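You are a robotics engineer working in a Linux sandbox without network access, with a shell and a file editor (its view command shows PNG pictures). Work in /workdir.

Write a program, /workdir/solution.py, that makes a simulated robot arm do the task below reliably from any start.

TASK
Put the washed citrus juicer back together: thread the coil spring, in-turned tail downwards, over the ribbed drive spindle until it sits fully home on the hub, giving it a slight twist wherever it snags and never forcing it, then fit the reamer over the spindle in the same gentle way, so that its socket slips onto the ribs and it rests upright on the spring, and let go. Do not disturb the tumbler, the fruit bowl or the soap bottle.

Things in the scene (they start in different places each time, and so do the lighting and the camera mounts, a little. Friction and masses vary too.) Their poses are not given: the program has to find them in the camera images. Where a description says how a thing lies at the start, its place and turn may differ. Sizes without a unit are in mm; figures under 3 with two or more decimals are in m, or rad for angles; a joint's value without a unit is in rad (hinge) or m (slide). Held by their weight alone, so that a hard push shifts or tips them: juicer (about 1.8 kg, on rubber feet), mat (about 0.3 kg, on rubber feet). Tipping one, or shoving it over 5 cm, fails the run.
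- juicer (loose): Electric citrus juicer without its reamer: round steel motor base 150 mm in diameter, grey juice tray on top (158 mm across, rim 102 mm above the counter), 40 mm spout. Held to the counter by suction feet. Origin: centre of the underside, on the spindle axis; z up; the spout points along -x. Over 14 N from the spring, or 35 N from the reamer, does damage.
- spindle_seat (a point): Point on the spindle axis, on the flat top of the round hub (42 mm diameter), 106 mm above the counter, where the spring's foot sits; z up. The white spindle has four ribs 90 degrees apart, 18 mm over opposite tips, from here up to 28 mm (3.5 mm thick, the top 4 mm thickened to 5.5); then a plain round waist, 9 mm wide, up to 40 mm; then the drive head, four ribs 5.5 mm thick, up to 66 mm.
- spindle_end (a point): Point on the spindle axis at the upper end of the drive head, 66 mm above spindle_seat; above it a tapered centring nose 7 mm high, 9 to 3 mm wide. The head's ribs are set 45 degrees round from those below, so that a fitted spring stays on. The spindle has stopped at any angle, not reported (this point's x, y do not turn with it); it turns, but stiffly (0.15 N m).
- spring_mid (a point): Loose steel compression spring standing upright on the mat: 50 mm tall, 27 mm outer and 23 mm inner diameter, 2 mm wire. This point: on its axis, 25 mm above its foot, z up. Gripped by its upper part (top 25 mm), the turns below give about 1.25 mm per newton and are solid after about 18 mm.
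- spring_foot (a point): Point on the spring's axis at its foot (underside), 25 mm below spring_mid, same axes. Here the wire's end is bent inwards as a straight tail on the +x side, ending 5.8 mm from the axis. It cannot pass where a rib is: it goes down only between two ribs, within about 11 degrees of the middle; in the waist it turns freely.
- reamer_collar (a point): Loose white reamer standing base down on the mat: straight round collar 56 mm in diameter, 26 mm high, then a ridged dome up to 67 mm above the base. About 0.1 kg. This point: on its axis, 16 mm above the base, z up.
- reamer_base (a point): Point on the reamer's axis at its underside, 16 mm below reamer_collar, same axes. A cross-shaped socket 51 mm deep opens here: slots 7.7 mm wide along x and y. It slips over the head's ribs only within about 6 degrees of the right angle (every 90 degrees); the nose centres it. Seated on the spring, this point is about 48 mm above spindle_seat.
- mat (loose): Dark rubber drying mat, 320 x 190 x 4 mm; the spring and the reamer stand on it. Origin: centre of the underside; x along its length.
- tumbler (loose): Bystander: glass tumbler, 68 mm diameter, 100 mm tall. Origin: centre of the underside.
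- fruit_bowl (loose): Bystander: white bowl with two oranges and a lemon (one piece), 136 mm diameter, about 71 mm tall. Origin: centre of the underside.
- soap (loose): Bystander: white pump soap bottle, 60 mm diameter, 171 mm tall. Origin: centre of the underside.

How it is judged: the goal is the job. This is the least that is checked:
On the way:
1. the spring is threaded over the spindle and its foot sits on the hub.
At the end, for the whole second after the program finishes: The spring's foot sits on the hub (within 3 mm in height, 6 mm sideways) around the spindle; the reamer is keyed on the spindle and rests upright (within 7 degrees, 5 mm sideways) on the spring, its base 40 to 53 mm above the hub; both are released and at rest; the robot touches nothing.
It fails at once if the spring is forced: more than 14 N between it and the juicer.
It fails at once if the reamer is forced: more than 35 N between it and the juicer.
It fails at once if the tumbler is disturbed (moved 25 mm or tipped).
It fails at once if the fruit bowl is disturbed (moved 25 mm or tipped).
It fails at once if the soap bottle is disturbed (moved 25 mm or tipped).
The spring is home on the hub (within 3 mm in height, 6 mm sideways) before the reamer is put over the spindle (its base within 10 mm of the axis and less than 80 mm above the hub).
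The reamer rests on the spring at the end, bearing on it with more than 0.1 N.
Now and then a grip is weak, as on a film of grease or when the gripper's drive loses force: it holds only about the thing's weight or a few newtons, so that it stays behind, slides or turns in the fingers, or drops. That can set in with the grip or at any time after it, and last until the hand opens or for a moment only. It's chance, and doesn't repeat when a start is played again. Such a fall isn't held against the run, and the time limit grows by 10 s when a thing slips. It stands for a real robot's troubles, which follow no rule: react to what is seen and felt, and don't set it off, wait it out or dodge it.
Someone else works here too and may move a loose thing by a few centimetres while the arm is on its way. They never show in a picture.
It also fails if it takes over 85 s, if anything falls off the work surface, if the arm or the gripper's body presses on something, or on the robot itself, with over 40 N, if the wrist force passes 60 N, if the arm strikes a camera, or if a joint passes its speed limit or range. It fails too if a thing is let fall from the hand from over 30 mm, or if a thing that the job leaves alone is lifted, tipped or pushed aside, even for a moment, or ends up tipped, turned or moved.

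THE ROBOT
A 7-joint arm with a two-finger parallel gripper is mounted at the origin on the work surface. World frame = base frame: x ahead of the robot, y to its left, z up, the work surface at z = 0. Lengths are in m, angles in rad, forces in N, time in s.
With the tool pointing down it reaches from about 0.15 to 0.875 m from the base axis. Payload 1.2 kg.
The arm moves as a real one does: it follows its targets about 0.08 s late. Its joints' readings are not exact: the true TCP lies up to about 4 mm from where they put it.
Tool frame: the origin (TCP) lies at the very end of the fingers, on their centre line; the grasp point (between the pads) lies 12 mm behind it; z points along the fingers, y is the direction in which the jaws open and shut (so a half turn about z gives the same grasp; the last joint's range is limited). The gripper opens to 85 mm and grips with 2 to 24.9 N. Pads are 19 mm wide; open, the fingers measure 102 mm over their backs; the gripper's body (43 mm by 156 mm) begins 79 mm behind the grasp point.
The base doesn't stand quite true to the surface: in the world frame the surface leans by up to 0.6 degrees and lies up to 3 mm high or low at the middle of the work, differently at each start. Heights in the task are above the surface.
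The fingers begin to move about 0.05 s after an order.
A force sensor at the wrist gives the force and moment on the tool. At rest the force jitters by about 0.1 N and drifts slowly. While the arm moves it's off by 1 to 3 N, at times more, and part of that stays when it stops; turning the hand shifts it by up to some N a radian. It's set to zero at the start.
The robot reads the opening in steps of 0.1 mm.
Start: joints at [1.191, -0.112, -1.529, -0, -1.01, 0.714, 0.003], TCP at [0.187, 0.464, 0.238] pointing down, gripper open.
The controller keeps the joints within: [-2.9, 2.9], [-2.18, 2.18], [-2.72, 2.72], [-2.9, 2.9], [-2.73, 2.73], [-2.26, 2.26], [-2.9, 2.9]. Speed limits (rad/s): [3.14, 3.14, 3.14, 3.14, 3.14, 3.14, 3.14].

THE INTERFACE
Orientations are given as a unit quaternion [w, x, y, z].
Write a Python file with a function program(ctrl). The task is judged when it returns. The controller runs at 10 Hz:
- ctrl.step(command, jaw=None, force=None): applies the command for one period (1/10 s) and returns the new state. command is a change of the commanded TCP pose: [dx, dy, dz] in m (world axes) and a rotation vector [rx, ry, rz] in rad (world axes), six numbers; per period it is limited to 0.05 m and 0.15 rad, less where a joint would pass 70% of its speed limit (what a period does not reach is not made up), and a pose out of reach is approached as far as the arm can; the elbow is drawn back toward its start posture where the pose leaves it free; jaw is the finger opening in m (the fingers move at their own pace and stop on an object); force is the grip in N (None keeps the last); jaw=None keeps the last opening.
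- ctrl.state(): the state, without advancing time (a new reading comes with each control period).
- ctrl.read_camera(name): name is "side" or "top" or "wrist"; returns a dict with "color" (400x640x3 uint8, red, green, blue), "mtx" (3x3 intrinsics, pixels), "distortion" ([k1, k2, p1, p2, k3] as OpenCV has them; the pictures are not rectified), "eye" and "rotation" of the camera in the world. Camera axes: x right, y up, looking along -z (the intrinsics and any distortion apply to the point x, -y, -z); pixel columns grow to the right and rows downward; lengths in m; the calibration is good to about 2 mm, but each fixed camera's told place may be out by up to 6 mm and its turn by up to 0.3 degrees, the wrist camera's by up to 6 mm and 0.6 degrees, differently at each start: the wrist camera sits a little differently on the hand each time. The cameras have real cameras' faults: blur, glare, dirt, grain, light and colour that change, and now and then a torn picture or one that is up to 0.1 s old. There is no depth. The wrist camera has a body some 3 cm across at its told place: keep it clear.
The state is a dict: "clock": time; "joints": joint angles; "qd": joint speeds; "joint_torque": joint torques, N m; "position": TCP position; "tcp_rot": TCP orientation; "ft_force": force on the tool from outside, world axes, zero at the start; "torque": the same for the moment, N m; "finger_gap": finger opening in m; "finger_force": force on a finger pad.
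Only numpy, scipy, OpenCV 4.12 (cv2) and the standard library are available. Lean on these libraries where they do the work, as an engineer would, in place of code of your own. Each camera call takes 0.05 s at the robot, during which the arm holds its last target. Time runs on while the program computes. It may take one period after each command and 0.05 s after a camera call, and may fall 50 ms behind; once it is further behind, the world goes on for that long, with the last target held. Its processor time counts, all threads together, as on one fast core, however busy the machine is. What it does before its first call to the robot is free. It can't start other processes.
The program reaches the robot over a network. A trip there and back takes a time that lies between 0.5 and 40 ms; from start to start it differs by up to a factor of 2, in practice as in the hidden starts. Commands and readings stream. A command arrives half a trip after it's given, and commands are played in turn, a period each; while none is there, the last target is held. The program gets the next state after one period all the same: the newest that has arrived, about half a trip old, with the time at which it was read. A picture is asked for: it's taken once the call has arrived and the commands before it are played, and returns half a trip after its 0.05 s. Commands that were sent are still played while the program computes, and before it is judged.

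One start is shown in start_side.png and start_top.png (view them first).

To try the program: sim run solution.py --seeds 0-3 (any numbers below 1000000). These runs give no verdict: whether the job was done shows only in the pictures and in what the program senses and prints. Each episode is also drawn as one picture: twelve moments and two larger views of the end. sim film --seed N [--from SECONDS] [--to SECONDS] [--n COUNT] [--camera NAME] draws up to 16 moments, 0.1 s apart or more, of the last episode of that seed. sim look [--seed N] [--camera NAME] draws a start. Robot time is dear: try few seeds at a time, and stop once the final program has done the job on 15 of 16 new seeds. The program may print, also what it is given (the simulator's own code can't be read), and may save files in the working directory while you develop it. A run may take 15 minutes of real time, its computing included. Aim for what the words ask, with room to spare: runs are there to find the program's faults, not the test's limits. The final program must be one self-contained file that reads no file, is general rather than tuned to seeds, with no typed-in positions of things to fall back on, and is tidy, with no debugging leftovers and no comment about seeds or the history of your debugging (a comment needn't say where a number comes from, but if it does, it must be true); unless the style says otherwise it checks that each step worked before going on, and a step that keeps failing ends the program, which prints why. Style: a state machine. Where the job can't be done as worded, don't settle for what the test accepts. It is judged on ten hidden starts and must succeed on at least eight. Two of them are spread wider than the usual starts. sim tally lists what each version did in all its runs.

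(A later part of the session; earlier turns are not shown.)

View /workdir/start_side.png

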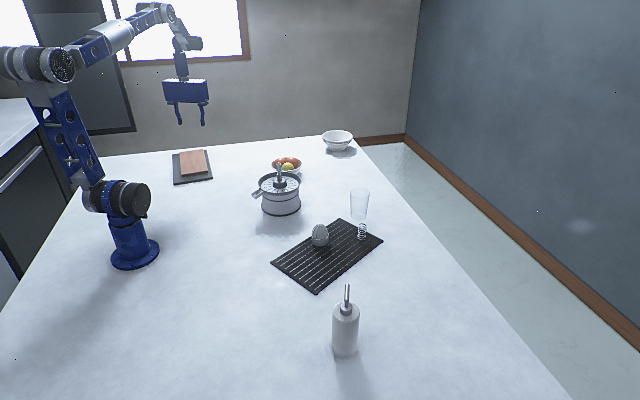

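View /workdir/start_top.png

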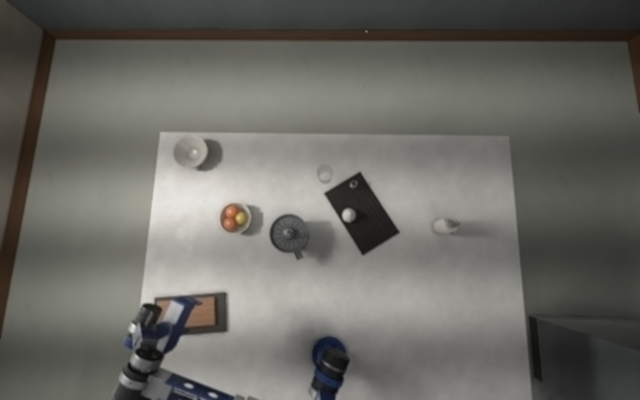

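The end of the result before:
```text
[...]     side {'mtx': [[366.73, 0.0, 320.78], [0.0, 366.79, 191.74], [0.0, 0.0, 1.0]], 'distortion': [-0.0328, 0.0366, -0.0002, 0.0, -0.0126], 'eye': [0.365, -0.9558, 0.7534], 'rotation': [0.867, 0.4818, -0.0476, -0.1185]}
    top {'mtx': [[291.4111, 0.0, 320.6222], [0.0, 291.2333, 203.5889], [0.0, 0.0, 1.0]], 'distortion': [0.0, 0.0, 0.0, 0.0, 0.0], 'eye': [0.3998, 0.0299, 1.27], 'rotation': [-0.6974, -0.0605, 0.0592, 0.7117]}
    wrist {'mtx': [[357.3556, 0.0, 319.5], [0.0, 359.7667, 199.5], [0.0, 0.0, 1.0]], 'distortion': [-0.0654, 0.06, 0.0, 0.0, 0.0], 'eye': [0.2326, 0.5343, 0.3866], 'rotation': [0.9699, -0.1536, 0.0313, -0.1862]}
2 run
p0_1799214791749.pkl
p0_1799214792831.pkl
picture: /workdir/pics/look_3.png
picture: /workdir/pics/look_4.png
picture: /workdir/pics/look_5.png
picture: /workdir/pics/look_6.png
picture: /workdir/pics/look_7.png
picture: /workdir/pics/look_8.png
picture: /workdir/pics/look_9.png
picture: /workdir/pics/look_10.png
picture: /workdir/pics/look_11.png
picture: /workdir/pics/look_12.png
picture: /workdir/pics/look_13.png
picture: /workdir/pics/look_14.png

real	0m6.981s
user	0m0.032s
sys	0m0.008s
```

```bash
cd /workdir; python3 -c "
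import cv2,numpy as np
ims=[cv2.imread(f'pics/look_{s}.png')[100:380,110:560] for s in range(3,15)]
cv2.imwrite('m.png',np.vstack([np.hstack(ims[i:i+3]) for i in range(0,12,3)]))
import pickle,glob
from scipy.spatial.transform import Rotation as R
for f in sorted(glob.glob('d/p0*')):
  o=pickle.load(open(f,'rb'));s=o['s'];c=o['wrist']
  q=lambda a:R.from_quat(a,scalar_first=True).as_matrix()
  Rt=q(s['tcp_rot']);print(Rt.round(3));print(Rt.T@(c['eye']-s['position']));print((Rt.T@q(c['rotation'])).round(4))
"
```

View /workdir/m.png

```text
[[-0.37  -0.929 -0.006]
 [-0.929  0.371 -0.006]
 [ 0.008  0.003 -1.   ]]
[-0.08296054 -0.01884326 -0.15117642]
[[ 4.000e-04 -9.532e-01 -3.023e-01]
 [-1.000e+00 -2.000e-04 -6.000e-04]
 [ 5.000e-04  3.023e-01 -9.532e-01]]
[[-0.371 -0.929 -0.005]
 [-0.929  0.371 -0.005]
 [ 0.007  0.003 -1.   ]]
[-0.08295853 -0.01884708 -0.15116995]
[[ 3.000e-04 -9.532e-01 -3.024e-01]
 [-1.000e+00 -2.000e-04 -5.000e-04]
 [ 4.000e-04  3.024e-01 -9.532e-01]]
```

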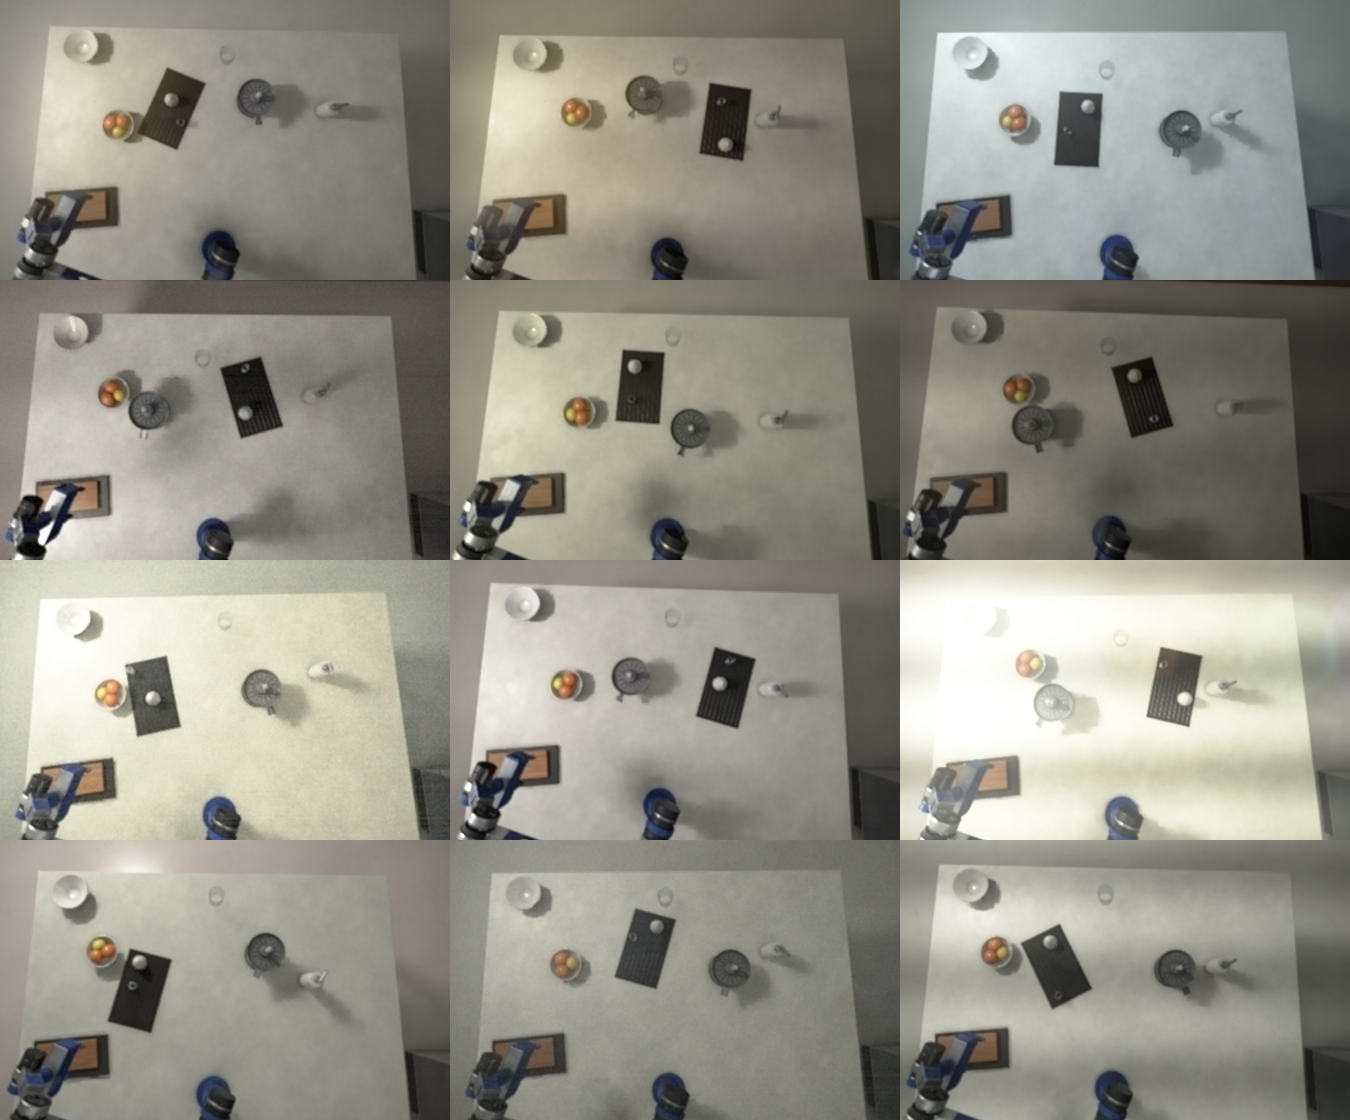

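```bash
cd /workdir; for s in $(seq 15 38); do sim look --seed $s --camera top >/dev/null; done
cat > base.py <<'E'
import cv2
import numpy as np
from scipy import ndimage, optimize
from scipy.spatial.transform import Rotation

MAT_SIZE = (0.320, 0.190)
MAT_TOP = 0.004
RIM_RADIUS, RIM_HEIGHT = 0.079, 0.102

def matrix(quat):
    return Rotation.from_quat(quat, scalar_first=True).as_matrix()

class View:
    """A picture with the pose (OpenCV axes) of the camera that took it."""
    def __init__(self, shot):
        self.color = shot["color"]
        self.gray = cv2.cvtColor(self.color, cv2.COLOR_RGB2GRAY).astype(np.float32)
        self.mtx = np.array(shot["mtx"], float)
        self.dist = np.array(shot["distortion"], float)
        self.eye = np.array(shot["eye"], float)
        self.rot = matrix(shot["rotation"]) @ np.diag([1.0, -1.0, -1.0])

    def project(self, points):
        p = (np.asarray(points) - self.eye) @ self.rot
        xy = p[..., :2] / np.maximum(p[..., 2:], 1e-3)
        r2 = np.minimum((xy ** 2).sum(-1, keepdims=True), 2.0)
        k1, k2, _, _, k3 = self.dist
        return xy * (1 + r2 * (k1 + r2 * (k2 + r2 * k3))) * self.mtx.diagonal()[:2] + self.mtx[:2, 2]

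    def ray(self, pixel):
        xy = cv2.undistortPoints(np.array(pixel, float).reshape(1, 1, 2), self.mtx, self.dist).ravel()
        return self.rot @ np.append(xy, 1.0)

    def on_plane(self, pixel, z):
        ray = self.ray(pixel)
        return self.eye + ray * (z - self.eye[2]) / ray[2]

    def sample(self, points, image=None):
        uv = self.project(points).astype(np.float32)
        return cv2.remap(self.gray if image is None else image, uv[..., 0], uv[..., 1], cv2.INTER_LINEAR, borderMode=cv2.BORDER_REPLICATE)

def grid(xs, ys, z):
    x, y = np.meshgrid(xs, ys, indexing="ij")
    return np.dstack([x, y, np.full_like(x, z)])

def darkness(view, points):
    """How much darker than the counter around it each point is (0 to 1), in its brightest colour."""
    value = view.sample(points, view.color).max(axis=2)
    small = cv2.resize(value, None, fx=0.25, fy=0.25, interpolation=cv2.INTER_AREA)
    ground = cv2.GaussianBlur(cv2.morphologyEx(small, cv2.MORPH_CLOSE, np.ones((19, 19))), (0, 0), 2)
    ground = cv2.resize(ground, value.shape[::-1]).astype(np.float32)
    return np.clip(1 - value / (ground + 1), 0, 1).astype(np.float32)

def find_mat(view):
    cell = 0.005
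    points = grid(np.arange(0.1, 0.9, cell), np.arange(-0.65, 0.65, cell), MAT_TOP)
    dark = darkness(view, points)
    offsets = grid(*[np.arange(-42, 43) * cell] * 2, 0)[..., :2]
    best = (-1,)
    for angle in np.radians(np.arange(-90, 90, 4)):
        c, s = np.cos(angle), np.sin(angle)
        out = (np.abs(offsets @ [[c, -s], [s, c]]) - np.array(MAT_SIZE) / 2).max(axis=2)
        inner, border, outer = out < 0, (out < 0) & (out > -0.015), (out > 0) & (out < 0.015)
        kernel = 0.5 * inner / inner.sum() + 0.5 * border / border.sum() - outer / outer.sum()
        _, score, _, (j, i) = cv2.minMaxLoc(cv2.filter2D(dark, -1, kernel))
        if score > best[0]:
            best = (score, points[i, j], angle)
    return best

def find_juicer(view, mat):
    cell = 0.004
    points = grid(np.arange(0.1, 0.9, cell), np.arange(-0.65, 0.65, cell), RIM_HEIGHT)
    log = np.log(view.sample(points) + 10)
    gx, gy = cv2.Sobel(log, -1, 0, 1) / 8, cv2.Sobel(log, -1, 1, 0) / 8
    size = np.hypot(gx, gy) + 0.02
    offsets = grid(*[np.arange(-24, 25) * cell] * 2, 0)[..., :2]
    radius = np.linalg.norm(offsets, axis=2) + 1e-9
    ring = np.exp(-0.5 * ((radius - RIM_RADIUS) / 0.003) ** 2)
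    ring /= ring.sum() * radius
    score = cv2.filter2D(gx / size, -1, ring * offsets[..., 0]) + cv2.filter2D(gy / size, -1, ring * offsets[..., 1])
    color = view.sample(points, view.color).astype(np.float32) + 10
    color /= np.median(color.reshape(-1,3),axis=0)
    chroma = cv2.blur(np.ptp(color, axis=2) / color.max(axis=2), (25, 25))
    score -= chroma
    _, best, _, (j, i) = cv2.minMaxLoc(score)
    score[max(i-15,0):i+15,max(j-15,0):j+15]=0
    return best, points[i, j], score.max()
E
cat > t1.py <<'E'
from base import *
import pickle,glob,time
c=pickle.load(open(sorted(glob.glob('d/p0*'))[0],'rb'))['top']
ims=[]
for s in range(3,39):
    im=cv2.imread(f'pics/look_{s}.png'); c['color']=im[...,::-1].copy(); v=View(c)
    t=time.time(); m=find_mat(v); j=find_juicer(v,m); print(s,round(time.time()-t,2),round(m[0],2),m[1].round(2),round(np.degrees(m[2])),round(j[0],2),j[1].round(2),round(j[2],2))
    for p in (m[1],j[1]): cv2.circle(im,tuple(v.project(p).astype(int).tolist()),4,(0,0,255),1)
    ims.append(im[120:320,170:500])
cv2.imwrite('m.png',np.vstack([np.hstack(ims[i:i+4]) for i in range(12,36,4)]))
E
python3 t1.py
```

View /workdir/m.png

```text
3 0.18 0.45 [0.61 0.2  0.  ] -22 0.66 [ 0.62 -0.15  0.1 ] 0.4
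4 0.17 0.55 [ 0.54 -0.25  0.  ] -10 0.59 [0.64 0.09 0.1 ] 0.44
5 0.16 0.48 [0.51 0.17 0.  ] -6 0.72 [ 0.49 -0.25  0.1 ] 0.45
6 0.15 0.57 [ 0.56 -0.14  0.  ] 14 0.54 [0.5  0.29 0.1 ] 0.44
7 0.18 0.57 [0.61 0.12 0.  ] -6 0.79 [ 0.42 -0.08  0.1 ] 0.43
8 0.16 0.56 [ 0.56 -0.1   0.  ] 14 0.56 [0.44 0.35 0.1 ] 0.44
9 0.16 0.46 [0.49 0.29 0.  ] 10 0.69 [ 0.5  -0.17  0.1 ] 0.43
10 0.16 0.57 [ 0.51 -0.25  0.  ] -18 0.62 [0.55 0.15 0.1 ] 0.49
11 0.15 0.44 [ 0.52 -0.24  0.  ] -14 0.44 [0.45 0.26 0.1 ] 0.39
12 0.15 0.52 [0.43 0.34 0.  ] -14 0.73 [ 0.56 -0.19  0.1 ] 0.41
13 0.16 0.48 [0.6 0.1 0. ] -18 0.78 [ 0.49 -0.25  0.1 ] 0.46
14 0.16 0.48 [0.53 0.27 0.  ] 26 0.7 [ 0.49 -0.23  0.1 ] 0.49
15 0.18 0.55 [ 0.5  -0.23  0.  ] -26 0.79 [0.52 0.12 0.1 ] 0.53
16 0.18 0.52 [0.46 0.28 0.  ] 42 0.6 [ 0.64 -0.09  0.1 ] 0.45
17 0.18 0.51 [ 0.48 -0.15  0.  ] 10 0.81 [0.59 0.1  0.1 ] 0.48
18 0.18 0.54 [0.63 0.1  0.  ] -30 0.69 [ 0.52 -0.19  0.1 ] 0.41
19 0.16 0.45 [0.53 0.31 0.  ] 26 0.76 [ 0.52 -0.23  0.1 ] 0.4
20 0.16 0.47 [0.58 0.25 0.  ] 30 0.73 [ 0.62 -0.25  0.1 ] 0.46
21 0.15 0.57 [ 0.56 -0.15  0.  ] -30 0.55 [0.48 0.25 0.1 ] 0.53
22 0.15 0.39 [0.58 0.04 0.  ] 18 0.79 [ 0.66 -0.17  0.1 ] 0.56
23 0.15 0.55 [ 0.51 -0.22  0.  ] -22 0.57 [0.65 0.09 0.1 ] 0.45
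24 0.15 0.56 [0.5  0.23 0.  ] -26 0.7 [ 0.47 -0.27  0.1 ] 0.48
25 0.16 0.49 [ 0.62 -0.16  0.  ] 10 0.64 [0.62 0.11 0.1 ] 0.42
26 0.16 0.58 [ 0.62 -0.08  0.  ] 6 0.68 [0.48 0.19 0.1 ] 0.48
27 0.14 0.51 [0.49 0.25 0.  ] -14 0.7 [ 0.49 -0.16  0.1 ] 0.36
28 0.14 0.53 [ 0.47 -0.27  0.  ] 2 0.5 [0.69 0.06 0.1 ] 0.47
29 0.15 0.52 [ 0.55 -0.1   0.  ] -6 0.66 [0.43 0.2  0.1 ] 0.49
30 0.16 0.54 [ 0.52 -0.21  0.  ] -38 0.49 [0.44 0.31 0.1 ] 0.47
31 0.15 0.54 [0.6  0.12 0.  ] -26 0.65 [ 0.52 -0.28  0.1 ] 0.43
32 0.17 0.36 [0.59 0.21 0.  ] 26 0.81 [ 0.57 -0.19  0.1 ] 0.43
33 0.15 0.5 [0.59 0.24 0.  ] 14 0.74 [ 0.66 -0.13  0.1 ] 0.5
34 0.15 0.5 [ 0.5  -0.17  0.  ] 10 0.7 [0.44 0.21 0.1 ] 0.47
35 0.19 0.55 [0.44 0.23 0.  ] 38 0.66 [ 0.52 -0.3   0.1 ] 0.49
36 0.23 0.56 [ 0.49 -0.22  0.  ] -10 0.51 [0.52 0.22 0.1 ] 0.51
37 0.24 0.44 [0.5  0.14 0.  ] -14 0.71 [ 0.6  -0.18  0.1 ] 0.42
38 0.24 0.57 [ 0.5  -0.19  0.  ] 14 0.64 [0.65 0.15 0.1 ] 0.48
```

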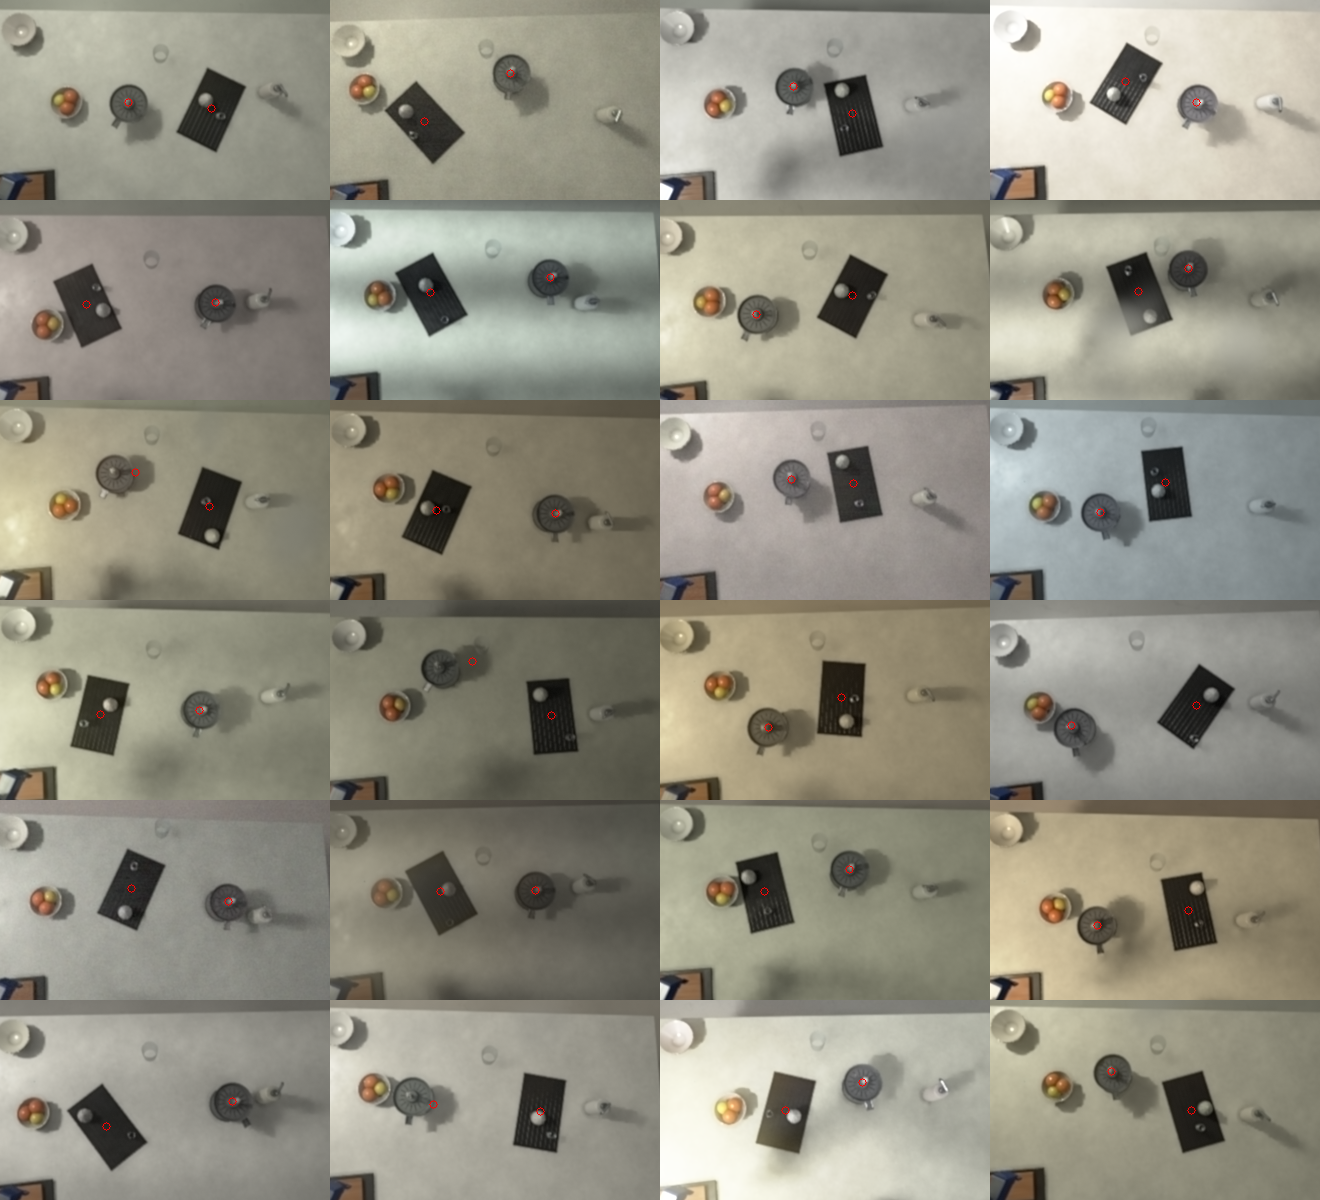

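```bash
cd /workdir; python3 - <<'E'
s=open('base.py').read()
i=s.index('def find_juicer')
s=s[:i]+'''def find_juicer(view, mat):
    cell = 0.003
    points = grid(np.arange(0.2, 0.85, cell), np.arange(-0.55, 0.55, cell), RIM_HEIGHT)
    log = np.log(view.sample(points) + 10)
    gx, gy = cv2.Sobel(log, -1, 0, 1) / 8, cv2.Sobel(log, -1, 1, 0) / 8
    size = np.hypot(gx, gy) + 0.01
    cos2, sin2 = (gx * gx - gy * gy) / size ** 2, 2 * gx * gy / size ** 2
    offsets = grid(*[np.arange(-30, 31) * cell] * 2, 0)
    radius = np.linalg.norm(offsets, axis=2)
    angle = np.arctan2(offsets[..., 1], offsets[..., 0])
    ring = np.abs(radius - RIM_RADIUS) < 0.004
    spokes = np.abs(radius - 0.045) < 0.012
    kernel = ring / ring.sum() - spokes / spokes.sum()
    score = cv2.filter2D(cos2, -1, kernel * np.cos(2 * angle)) + cv2.filter2D(sin2, -1, kernel * np.sin(2 * angle))
    _, best, _, (j, i) = cv2.minMaxLoc(score)
    score[max(i-15,0):i+15,max(j-15,0):j+15]=0
    return best, points[i, j], score.max()
'''
open('base.py','w').write(s)
E
python3 t1.py | awk '{printf "%s | ", $0; if(NR%2==0) print ""}'
cat > arm.py <<'E'

def down(yaw):
    c, s = np.cos(yaw), np.sin(yaw)
    return np.array([[-c, -s, 0], [-s, c, 0], [0, 0, -1.0]])

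class Arm:
    def __init__(self, ctrl):
        self.ctrl=ctrl; self.s=ctrl.state(); self.pos=np.array(self.s['position']); self.rot=matrix(self.s['tcp_rot']); self.log=[]
        self.yaw=np.arctan2(-self.rot[1,0],-self.rot[0,0])
    def step(self,pos=None,yaw=None,**k):
        pos=self.pos if pos is None else np.array(pos,float); yaw=self.yaw if yaw is None else yaw
        rot=down(yaw)
        self.s=self.ctrl.step(np.r_[pos-self.pos,Rotation.from_matrix(rot@self.rot.T).as_rotvec()],**k)
        self.pos,self.rot,self.yaw=pos,rot,yaw
        self.log.append((pos,yaw,self.s))
    def move(self,pos,yaw=None,v=0.3,w=1.2,**k):
        yaw=self.yaw if yaw is None else yaw
        p0,y0=self.pos,self.yaw; pos=np.array(pos,float)
        n=max(2,int(np.ceil(15*max(np.linalg.norm(pos-p0)/v,abs(yaw-y0)/w))))
        for i in range(1,n+1):
            u=i/n;u=u*u*(3-2*u)
            self.step(p0+u*(pos-p0),y0+u*(yaw-y0),**k)
    def wait(self,n,**k):
        for _ in range(n): self.step(**k)
E
cat > p1.py <<'E'
import pickle,time
def program(ctrl):
    shots=[]
    top=ctrl.read_camera('top'); side=ctrl.read_camera('side')
    v=View(top); m=find_mat(v); j=find_juicer(v,m); print(m,j)
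    a=Arm(ctrl)
    def snap(tag):
        a.wait(4); c=ctrl.read_camera('wrist'); shots.append((tag,c,a.s))
        R=matrix(a.s['tcp_rot'])
        print(tag,round(a.s['clock'],1),((a.s['position']-a.pos)*1000).round(1),np.degrees(Rotation.from_matrix(R@a.rot.T).as_rotvec()).round(2),a.s['joints'].round(2),a.s['ft_force'].round(1))
    snap('start')
    M=m[1];J=j[1]
    a.move([M[0],M[1],0.25],m[2]);snap('mat')
    pts=grid(np.arange(-.15,.15,.002),np.arange(-.085,.085,.002),0.03)
    c,s=np.cos(m[2]),np.sin(m[2]); pts[...,:2]=pts[...,:2]@np.array([[c,s],[-s,c]])+M[:2]
    w=View(shots[-1][1]); g=cv2.GaussianBlur(v.sample(pts),(0,0),6); _,_,_,(jj,ii)=cv2.minMaxLoc(g); Rm=pts[ii,jj]
    a.move([M[0],M[1],0.13],m[2]);snap('mat2')
    a.move([Rm[0],Rm[1],0.10],m[2]);snap('reamer')
    a.move([Rm[0],Rm[1],0.25]);
    a.move([J[0],J[1],0.25],0);snap('j')
    a.move([J[0],J[1],0.19],0);snap('j0')
    a.wait(6,jaw=0.027);snap('j0c')
    for y in (1.5,-1.5):
        a.move([J[0],J[1],0.19],y);snap('j%.1f'%y)
    pickle.dump((top,side,shots,a.log),open('d/p1_%d.pkl'%time.time(),'wb'))
E
cat base.py arm.py p1.py > probe.py; sim run probe.py --seeds 0-1
cat > sheet.py <<'E'
import pickle,sys,cv2,numpy as np
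top,side,shots,log=pickle.load(open(sys.argv[1],'rb'))[:4]
ims=[c['color'][...,::-1].copy() for t,c,s in shots]
for im,sh in zip(ims,shots): cv2.putText(im,sh[0],(5,20),0,.6,(0,255,255))
while len(ims)%3: ims.append(ims[0]*0)
cv2.imwrite(sys.argv[2],np.vstack([np.hstack(ims[i:i+3]) for i in range(0,len(ims),3)]))
E
i=0; for f in d/p1_*; do python3 sheet.py $f s$i.png; i=$((i+1)); done
```

View /workdir/s0.png

View /workdir/s1.png

```text
3 0.21 0.45 [0.61 0.2  0.  ] -22 0.7 [ 0.62 -0.15  0.1 ] 0.49 | 4 0.21 0.55 [ 0.54 -0.25  0.  ] -10 0.72 [0.64 0.1  0.1 ] 0.34 | 
5 0.19 0.48 [0.51 0.17 0.  ] -6 0.79 [ 0.49 -0.25  0.1 ] 0.48 | 6 0.14 0.57 [ 0.56 -0.14  0.  ] 14 0.79 [0.5  0.28 0.1 ] 0.46 | 
7 0.14 0.57 [0.61 0.12 0.  ] -6 0.96 [ 0.42 -0.08  0.1 ] 0.46 | 8 0.2 0.56 [ 0.56 -0.1   0.  ] 14 0.81 [0.44 0.34 0.1 ] 0.42 | 
9 0.2 0.46 [0.49 0.29 0.  ] 10 0.73 [ 0.49 -0.17  0.1 ] 0.37 | 10 0.22 0.57 [ 0.51 -0.25  0.  ] -18 0.81 [0.55 0.15 0.1 ] 0.46 | 
11 0.21 0.44 [ 0.52 -0.24  0.  ] -14 0.62 [0.45 0.26 0.1 ] 0.45 | 12 0.2 0.52 [0.43 0.34 0.  ] -14 0.74 [ 0.56 -0.19  0.1 ] 0.4 | 
13 0.19 0.48 [0.6 0.1 0. ] -18 0.88 [ 0.49 -0.25  0.1 ] 0.45 | 14 0.15 0.48 [0.53 0.27 0.  ] 26 0.84 [ 0.49 -0.23  0.1 ] 0.49 | 
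15 0.16 0.55 [ 0.5  -0.23  0.  ] -26 0.9 [0.52 0.12 0.1 ] 0.52 | 16 0.15 0.52 [0.46 0.28 0.  ] 42 0.74 [ 0.64 -0.09  0.1 ] 0.46 | 
17 0.2 0.51 [ 0.48 -0.15  0.  ] 10 0.9 [0.59 0.1  0.1 ] 0.46 | 18 0.16 0.54 [0.63 0.1  0.  ] -30 0.75 [ 0.52 -0.2   0.1 ] 0.42 | 
19 0.14 0.45 [0.53 0.31 0.  ] 26 0.86 [ 0.52 -0.23  0.1 ] 0.43 | 20 0.14 0.47 [0.58 0.25 0.  ] 30 0.88 [ 0.62 -0.25  0.1 ] 0.43 | 
21 0.19 0.57 [ 0.56 -0.15  0.  ] -30 0.95 [0.48 0.25 0.1 ] 0.41 | 22 0.18 0.39 [0.58 0.04 0.  ] 18 0.98 [ 0.66 -0.16  0.1 ] 0.35 | 
23 0.18 0.55 [ 0.51 -0.22  0.  ] -22 0.85 [0.65 0.18 0.1 ] 0.51 | 24 0.18 0.56 [0.5  0.23 0.  ] -26 0.91 [ 0.47 -0.26  0.1 ] 0.38 | 
25 0.19 0.49 [ 0.62 -0.16  0.  ] 10 0.72 [0.63 0.11 0.1 ] 0.47 | 26 0.19 0.58 [ 0.62 -0.08  0.  ] 6 0.82 [0.49 0.19 0.1 ] 0.42 | 
27 0.19 0.51 [0.49 0.25 0.  ] -14 0.74 [ 0.49 -0.17  0.1 ] 0.43 | 28 0.2 0.53 [ 0.47 -0.27  0.  ] 2 0.71 [0.67 0.19 0.1 ] 0.4 | 
29 0.2 0.52 [ 0.55 -0.1   0.  ] -6 0.86 [0.43 0.21 0.1 ] 0.4 | 30 0.22 0.54 [ 0.52 -0.21  0.  ] -38 0.82 [0.43 0.3  0.1 ] 0.37 | 
31 0.19 0.54 [0.6  0.12 0.  ] -26 0.7 [ 0.52 -0.28  0.1 ] 0.38 | 32 0.19 0.36 [0.59 0.21 0.  ] 26 0.97 [ 0.57 -0.19  0.1 ] 0.31 | 
33 0.15 0.5 [0.59 0.24 0.  ] 14 0.9 [ 0.66 -0.13  0.1 ] 0.36 | 34 0.14 0.5 [ 0.5  -0.17  0.  ] 10 0.81 [0.44 0.21 0.1 ] 0.43 | 
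35 0.14 0.55 [0.44 0.23 0.  ] 38 0.82 [ 0.52 -0.3   0.1 ] 0.38 | 36 0.15 0.56 [ 0.49 -0.22  0.  ] -10 0.83 [0.55 0.31 0.1 ] 0.53 | 
37 0.18 0.44 [0.5  0.14 0.  ] -14 0.91 [ 0.6  -0.18  0.1 ] 0.42 | 38 0.15 0.57 [ 0.5  -0.19  0.  ] 14 0.76 [0.65 0.14 0.1 ] 0.42 | 
seed 0: ran (20.3 s, 0.08 s of it while the program computed)
  peaks (forces smoothed over 0.04 s; joint_speed as a share of its limit): {'wrist_N': 2.27, 'joint_speed': 0.38}
  printed:
    (0.5229865312576294, array([ 0.58 , -0.2  ,  0.004]), np.float64(0.03490658503988659)) (0.5810272097587585, array([0.659, 0.269, 0.102]), np.float32(0.4510613))
    start 0.6 [2.1 1.3 3. ] [ 0.32 -0.25 -0.06] [ 1.19 -0.12 -1.53 -0.   -1.01  0.71  0.01] [-0.2  0.1 -0. ]
    mat 5.0 [2.4 2.8 2.4] [-0.08 -0.2   0.06] [-0.32  0.17 -1.23 -0.   -0.9   0.83 -0.36] [ 1.8 -2.  -0.3]
    mat2 6.0 [3.5 0.4 2.9] [-0.16 -0.47 -0.15] [-0.33  0.2  -1.43  0.   -0.85  0.66 -0.36] [ 1.9 -1.6  0.1]
    reamer 7.2 [2.  1.4 2.2] [-0.11 -0.23 -0.17] [-0.18  0.42 -1.23 -0.   -0.77  0.72 -0.21] [ 1.6 -1.4  0. ]
    j 10.5 [2.9 0.5 2.4] [-0.17 -0.42 -0.14] [ 0.39  0.43 -0.95 -0.01 -0.8   0.96  0.39] [ 1.9 -1.9  0.1]
    j0 11.2 [4.2 0.9 2.5] [-0.11 -0.57 -0.15] [ 0.39  0.43 -1.05 -0.01 -0.78  0.87  0.39] [ 1.6 -1.3 -0.1]
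    j0c 12.3 [2.7 0.4 2.1] [-0.17 -0.37 -0.15] [ 0.39  0.43 -1.05 -0.01 -0.78  0.87  0.39] [ 1.7 -1.5 -0.2]
    j1.5 14.7 [2.2 0.2 2.4] [ 0.38 -0.19 -0.05] [ 0.39  0.43 -1.06  0.   -0.78  0.87 -1.11] [-0.7 -0.1  0.1]
    j-1.5 18.9 [2.8 0.2 2.3] [-0.41  0.14 -0.24] [ 0.39  0.44 -1.04 -0.01 -0.78  0.88  1.9 ] [ 0.3 -4.3 -0.2]
seed 1: ran (17.98 s, 0.11 s of it while the program computed)
  peaks (forces smoothed over 0.04 s; joint_speed as a share of its limit): {'wrist_N': 1.29, 'joint_speed': 0.38}
  printed:
    (0.5038230419158936, array([0.57 , 0.16 , 0.004]), np.float64(0.10471975511965978)) (0.7603798508644104, array([ 0.539, -0.163,  0.102]), np.float32(0.32425067))
    start 0.6 [2.1 0.5 2.9] [ 0.2  -0.21 -0.1 ] [ 1.19 -0.12 -1.53 -0.   -1.01  0.71  0.01] [ 0.1  0.1 -0.2]
    mat 3.6 [2.  1.5 2.3] [-0.17 -0.29 -0.08] [ 0.28  0.12 -1.29 -0.   -0.92  0.81  0.18] [-1.5  0.1 -0.6]
    mat2 4.7 [3.8 1.  2.8] [-0.1  -0.52 -0.17] [ 0.28  0.15 -1.48 -0.   -0.86  0.64  0.18] [-1.3 -0.3 -0.2]
    reamer 5.3 [ 2.3 -0.9  1.2] [-0.14 -0.26 -0.31] [ 0.26  0.18 -1.52 -0.   -0.84  0.6   0.16] [-2.5  0.2  0.3]
    j 8.2 [2.8 0.3 2.3] [-0.16 -0.41 -0.15] [-0.29  0.05 -1.36 -0.   -0.95  0.78 -0.29] [-1.6  0.3 -0.1]
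    j0 8.9 [4.  0.5 2.8] [-0.18 -0.49 -0.16] [-0.29  0.05 -1.47 -0.   -0.92  0.69 -0.28] [-1.8  0.1 -0.1]
    j0c 10.0 [3.1 0.8 2.2] [-0.16 -0.41 -0.17] [-0.29  0.05 -1.47 -0.   -0.92  0.69 -0.28] [-1.7 -0.   0. ]
    j1.5 12.4 [2.9 0.6 2.1] [ 0.42 -0.19 -0.13] [-0.29  0.06 -1.46  0.01 -0.92  0.7  -1.79] [ 0.3  0.3 -0. ]
    j-1.5 16.6 [3.2 0.6 2.3] [-0.44  0.14 -0.26] [-0.28  0.06 -1.46 -0.01 -0.93  0.7   1.22] [-2.2  2.   0. ]
seed 0 drawn, picture: /workdir/pics/film_4_0.png
seed 1 drawn, picture: /workdir/pics/film_4_1.png
2 run
```

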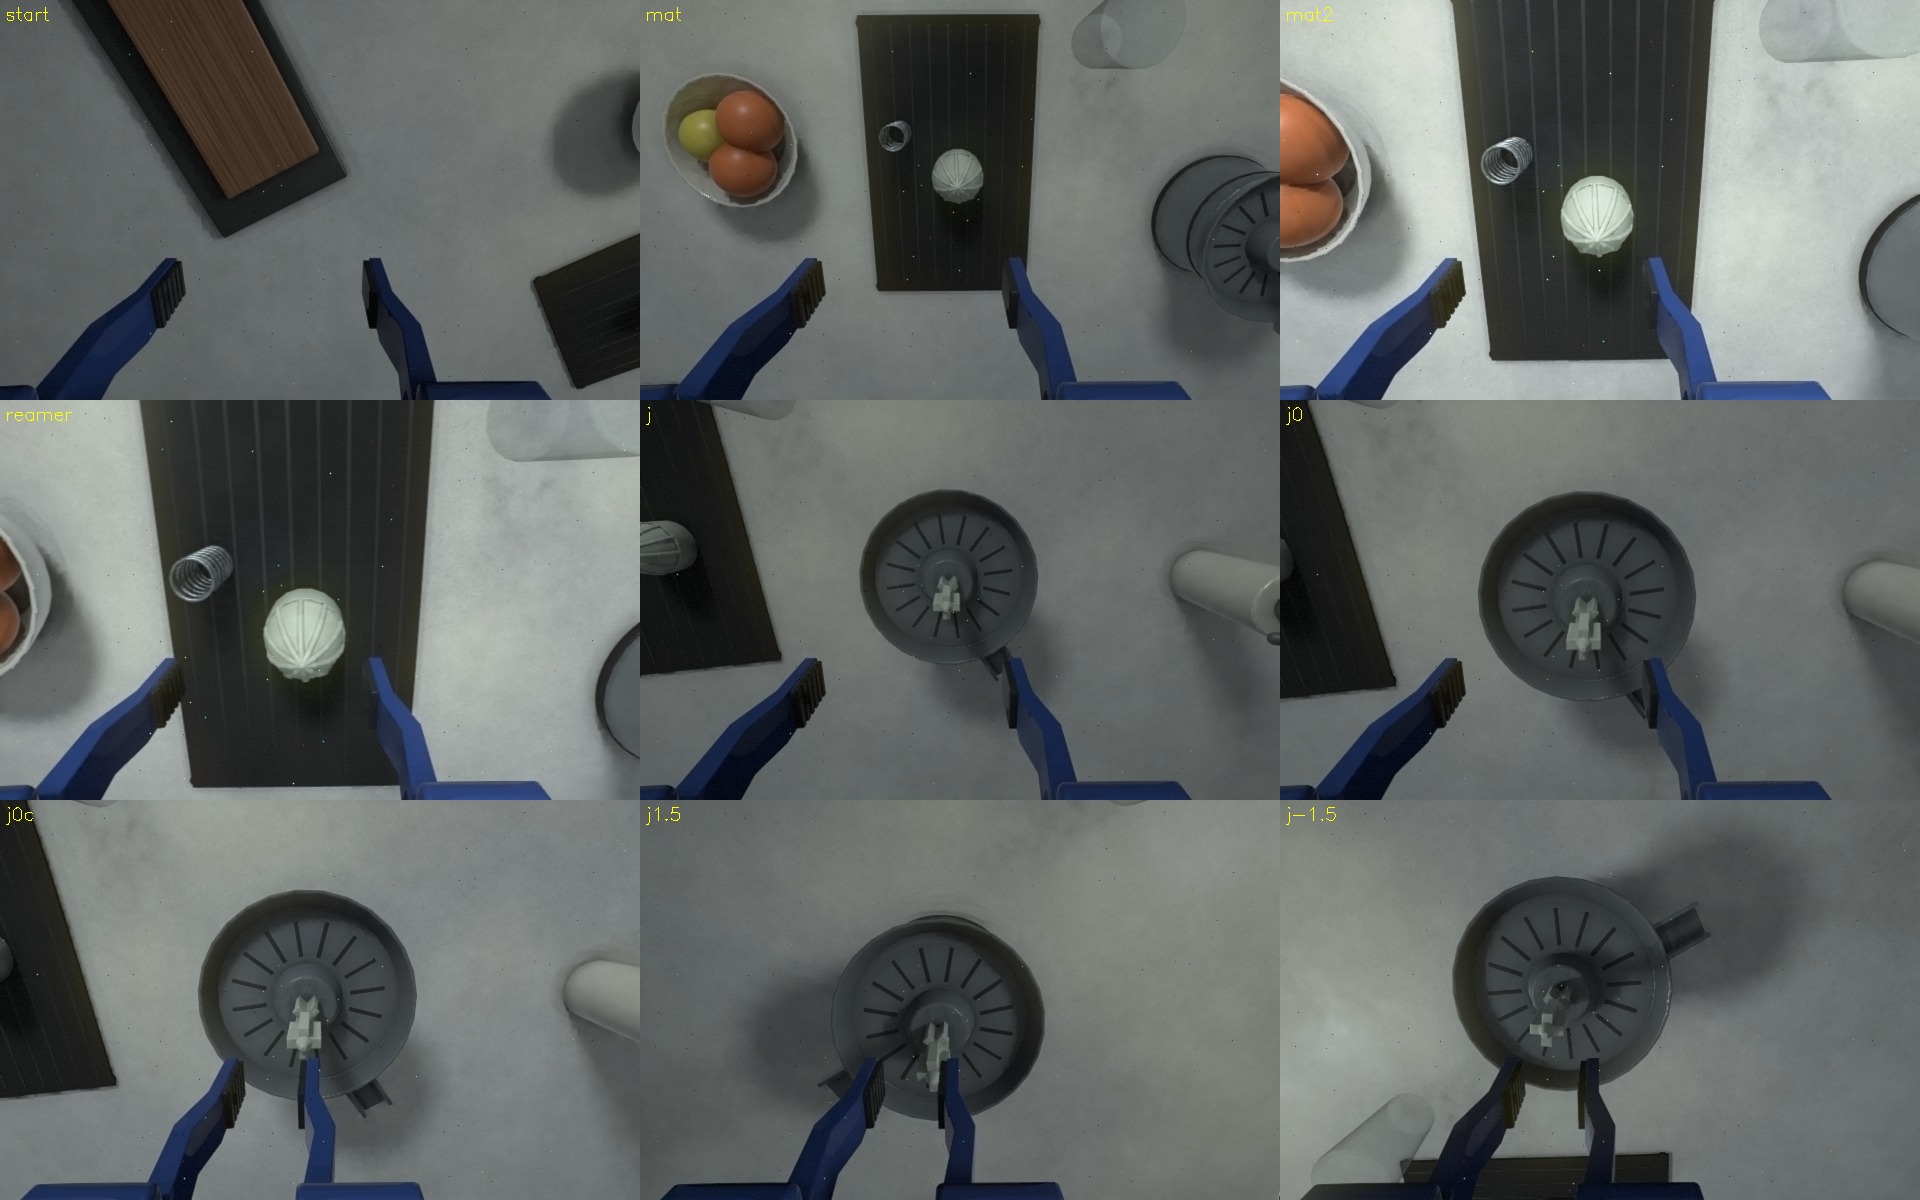

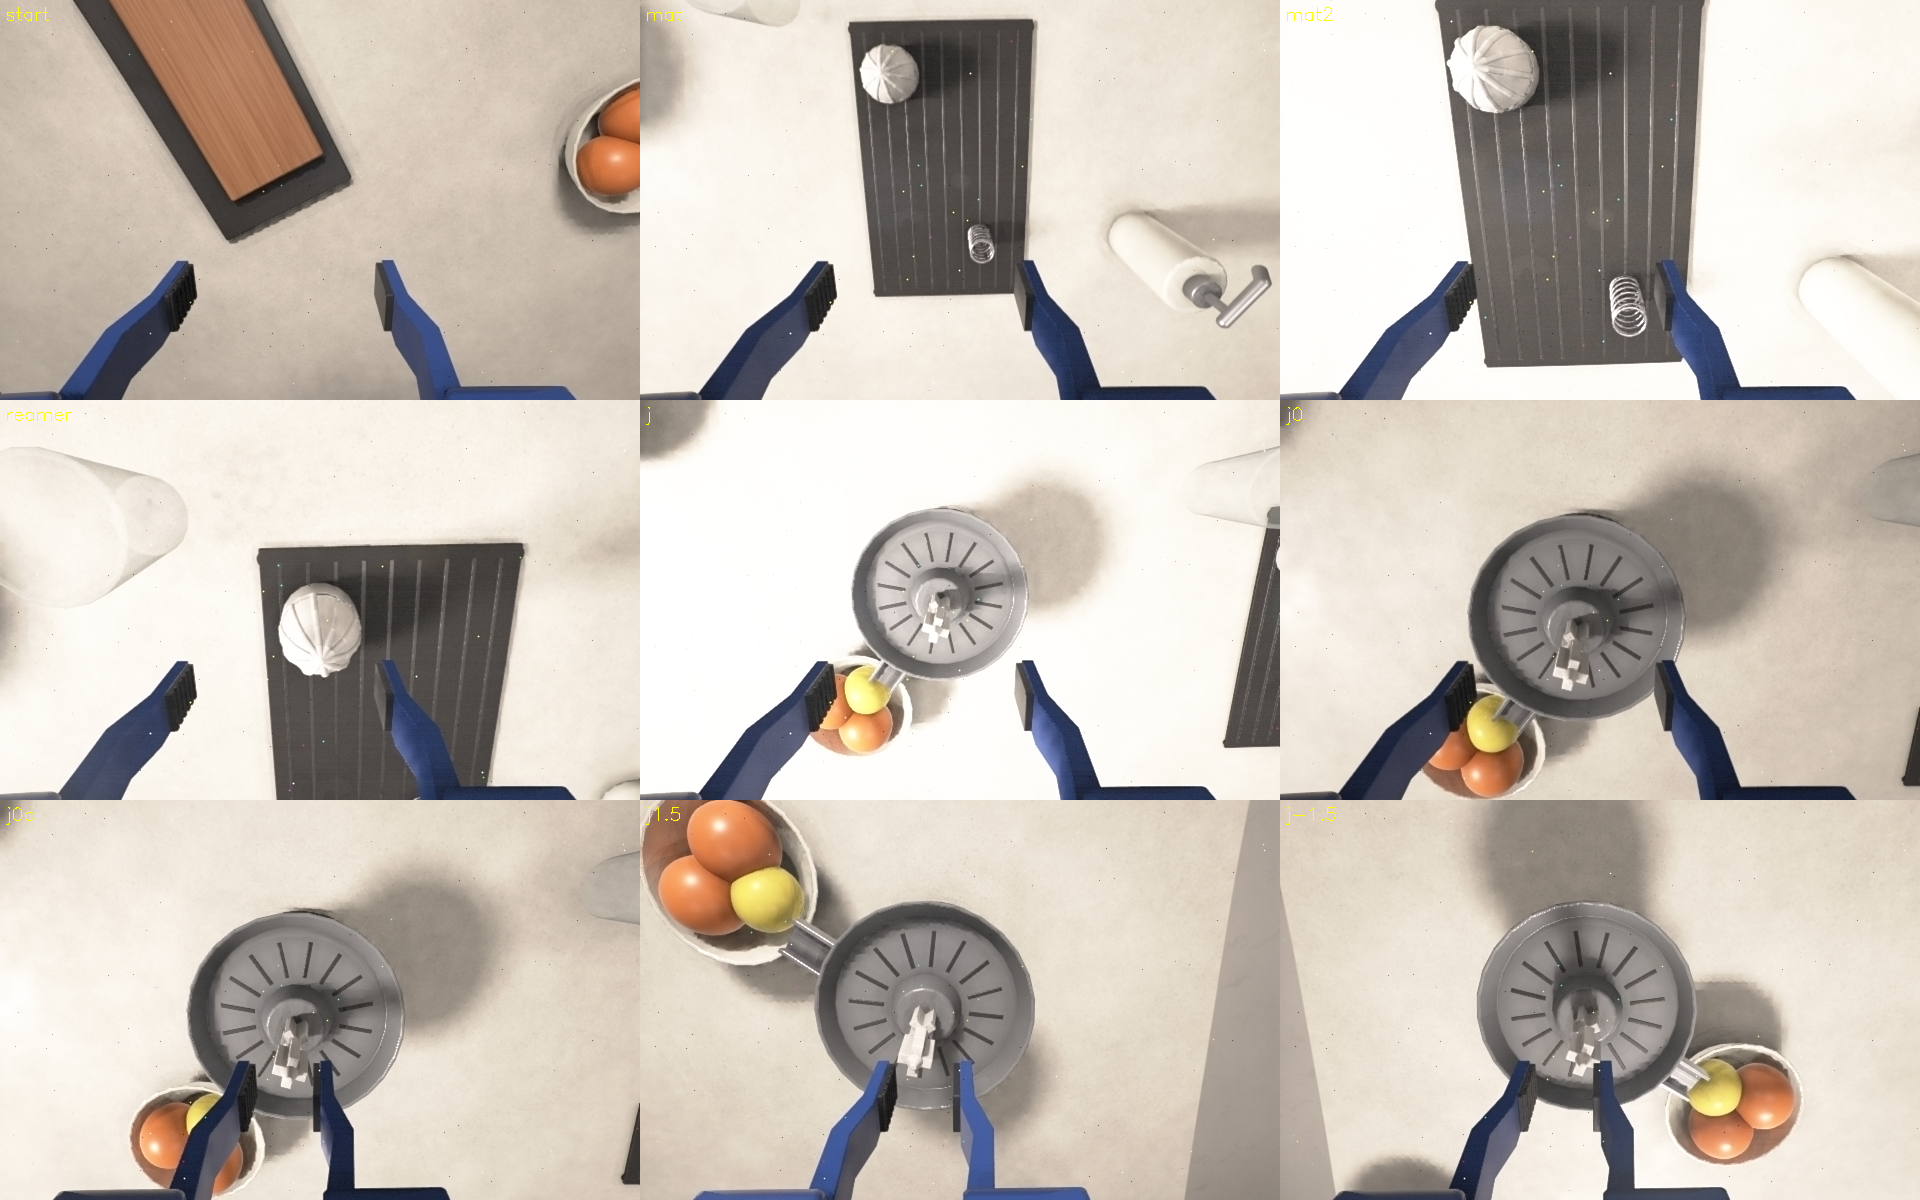

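```bash
cd /workdir; python3 - <<'E'
import pickle,glob,cv2,numpy as np
D=[pickle.load(open(f,'rb')) for f in sorted(glob.glob('d/p1_*'))]
def crop(k,i,x,y,w,z): 
    im=D[k][2][i][1]['color'][y:y+w,x:x+w,::-1]; im=np.clip(im*(230/np.percentile(im,99)),0,255).astype(np.uint8); return cv2.resize(im,(600,600),interpolation=cv2.INTER_CUBIC)
cv2.imwrite('m.png',np.vstack([np.hstack([crop(1,5,180,100,240,1),crop(0,3,150,125,100,1),crop(0,3,245,175,120,1)]),np.hstack([crop(1,0,130,245,100,1),crop(1,0,340,245,100,1),crop(1,2,300,255,100,1)])]))
E
```

View /workdir/m.png

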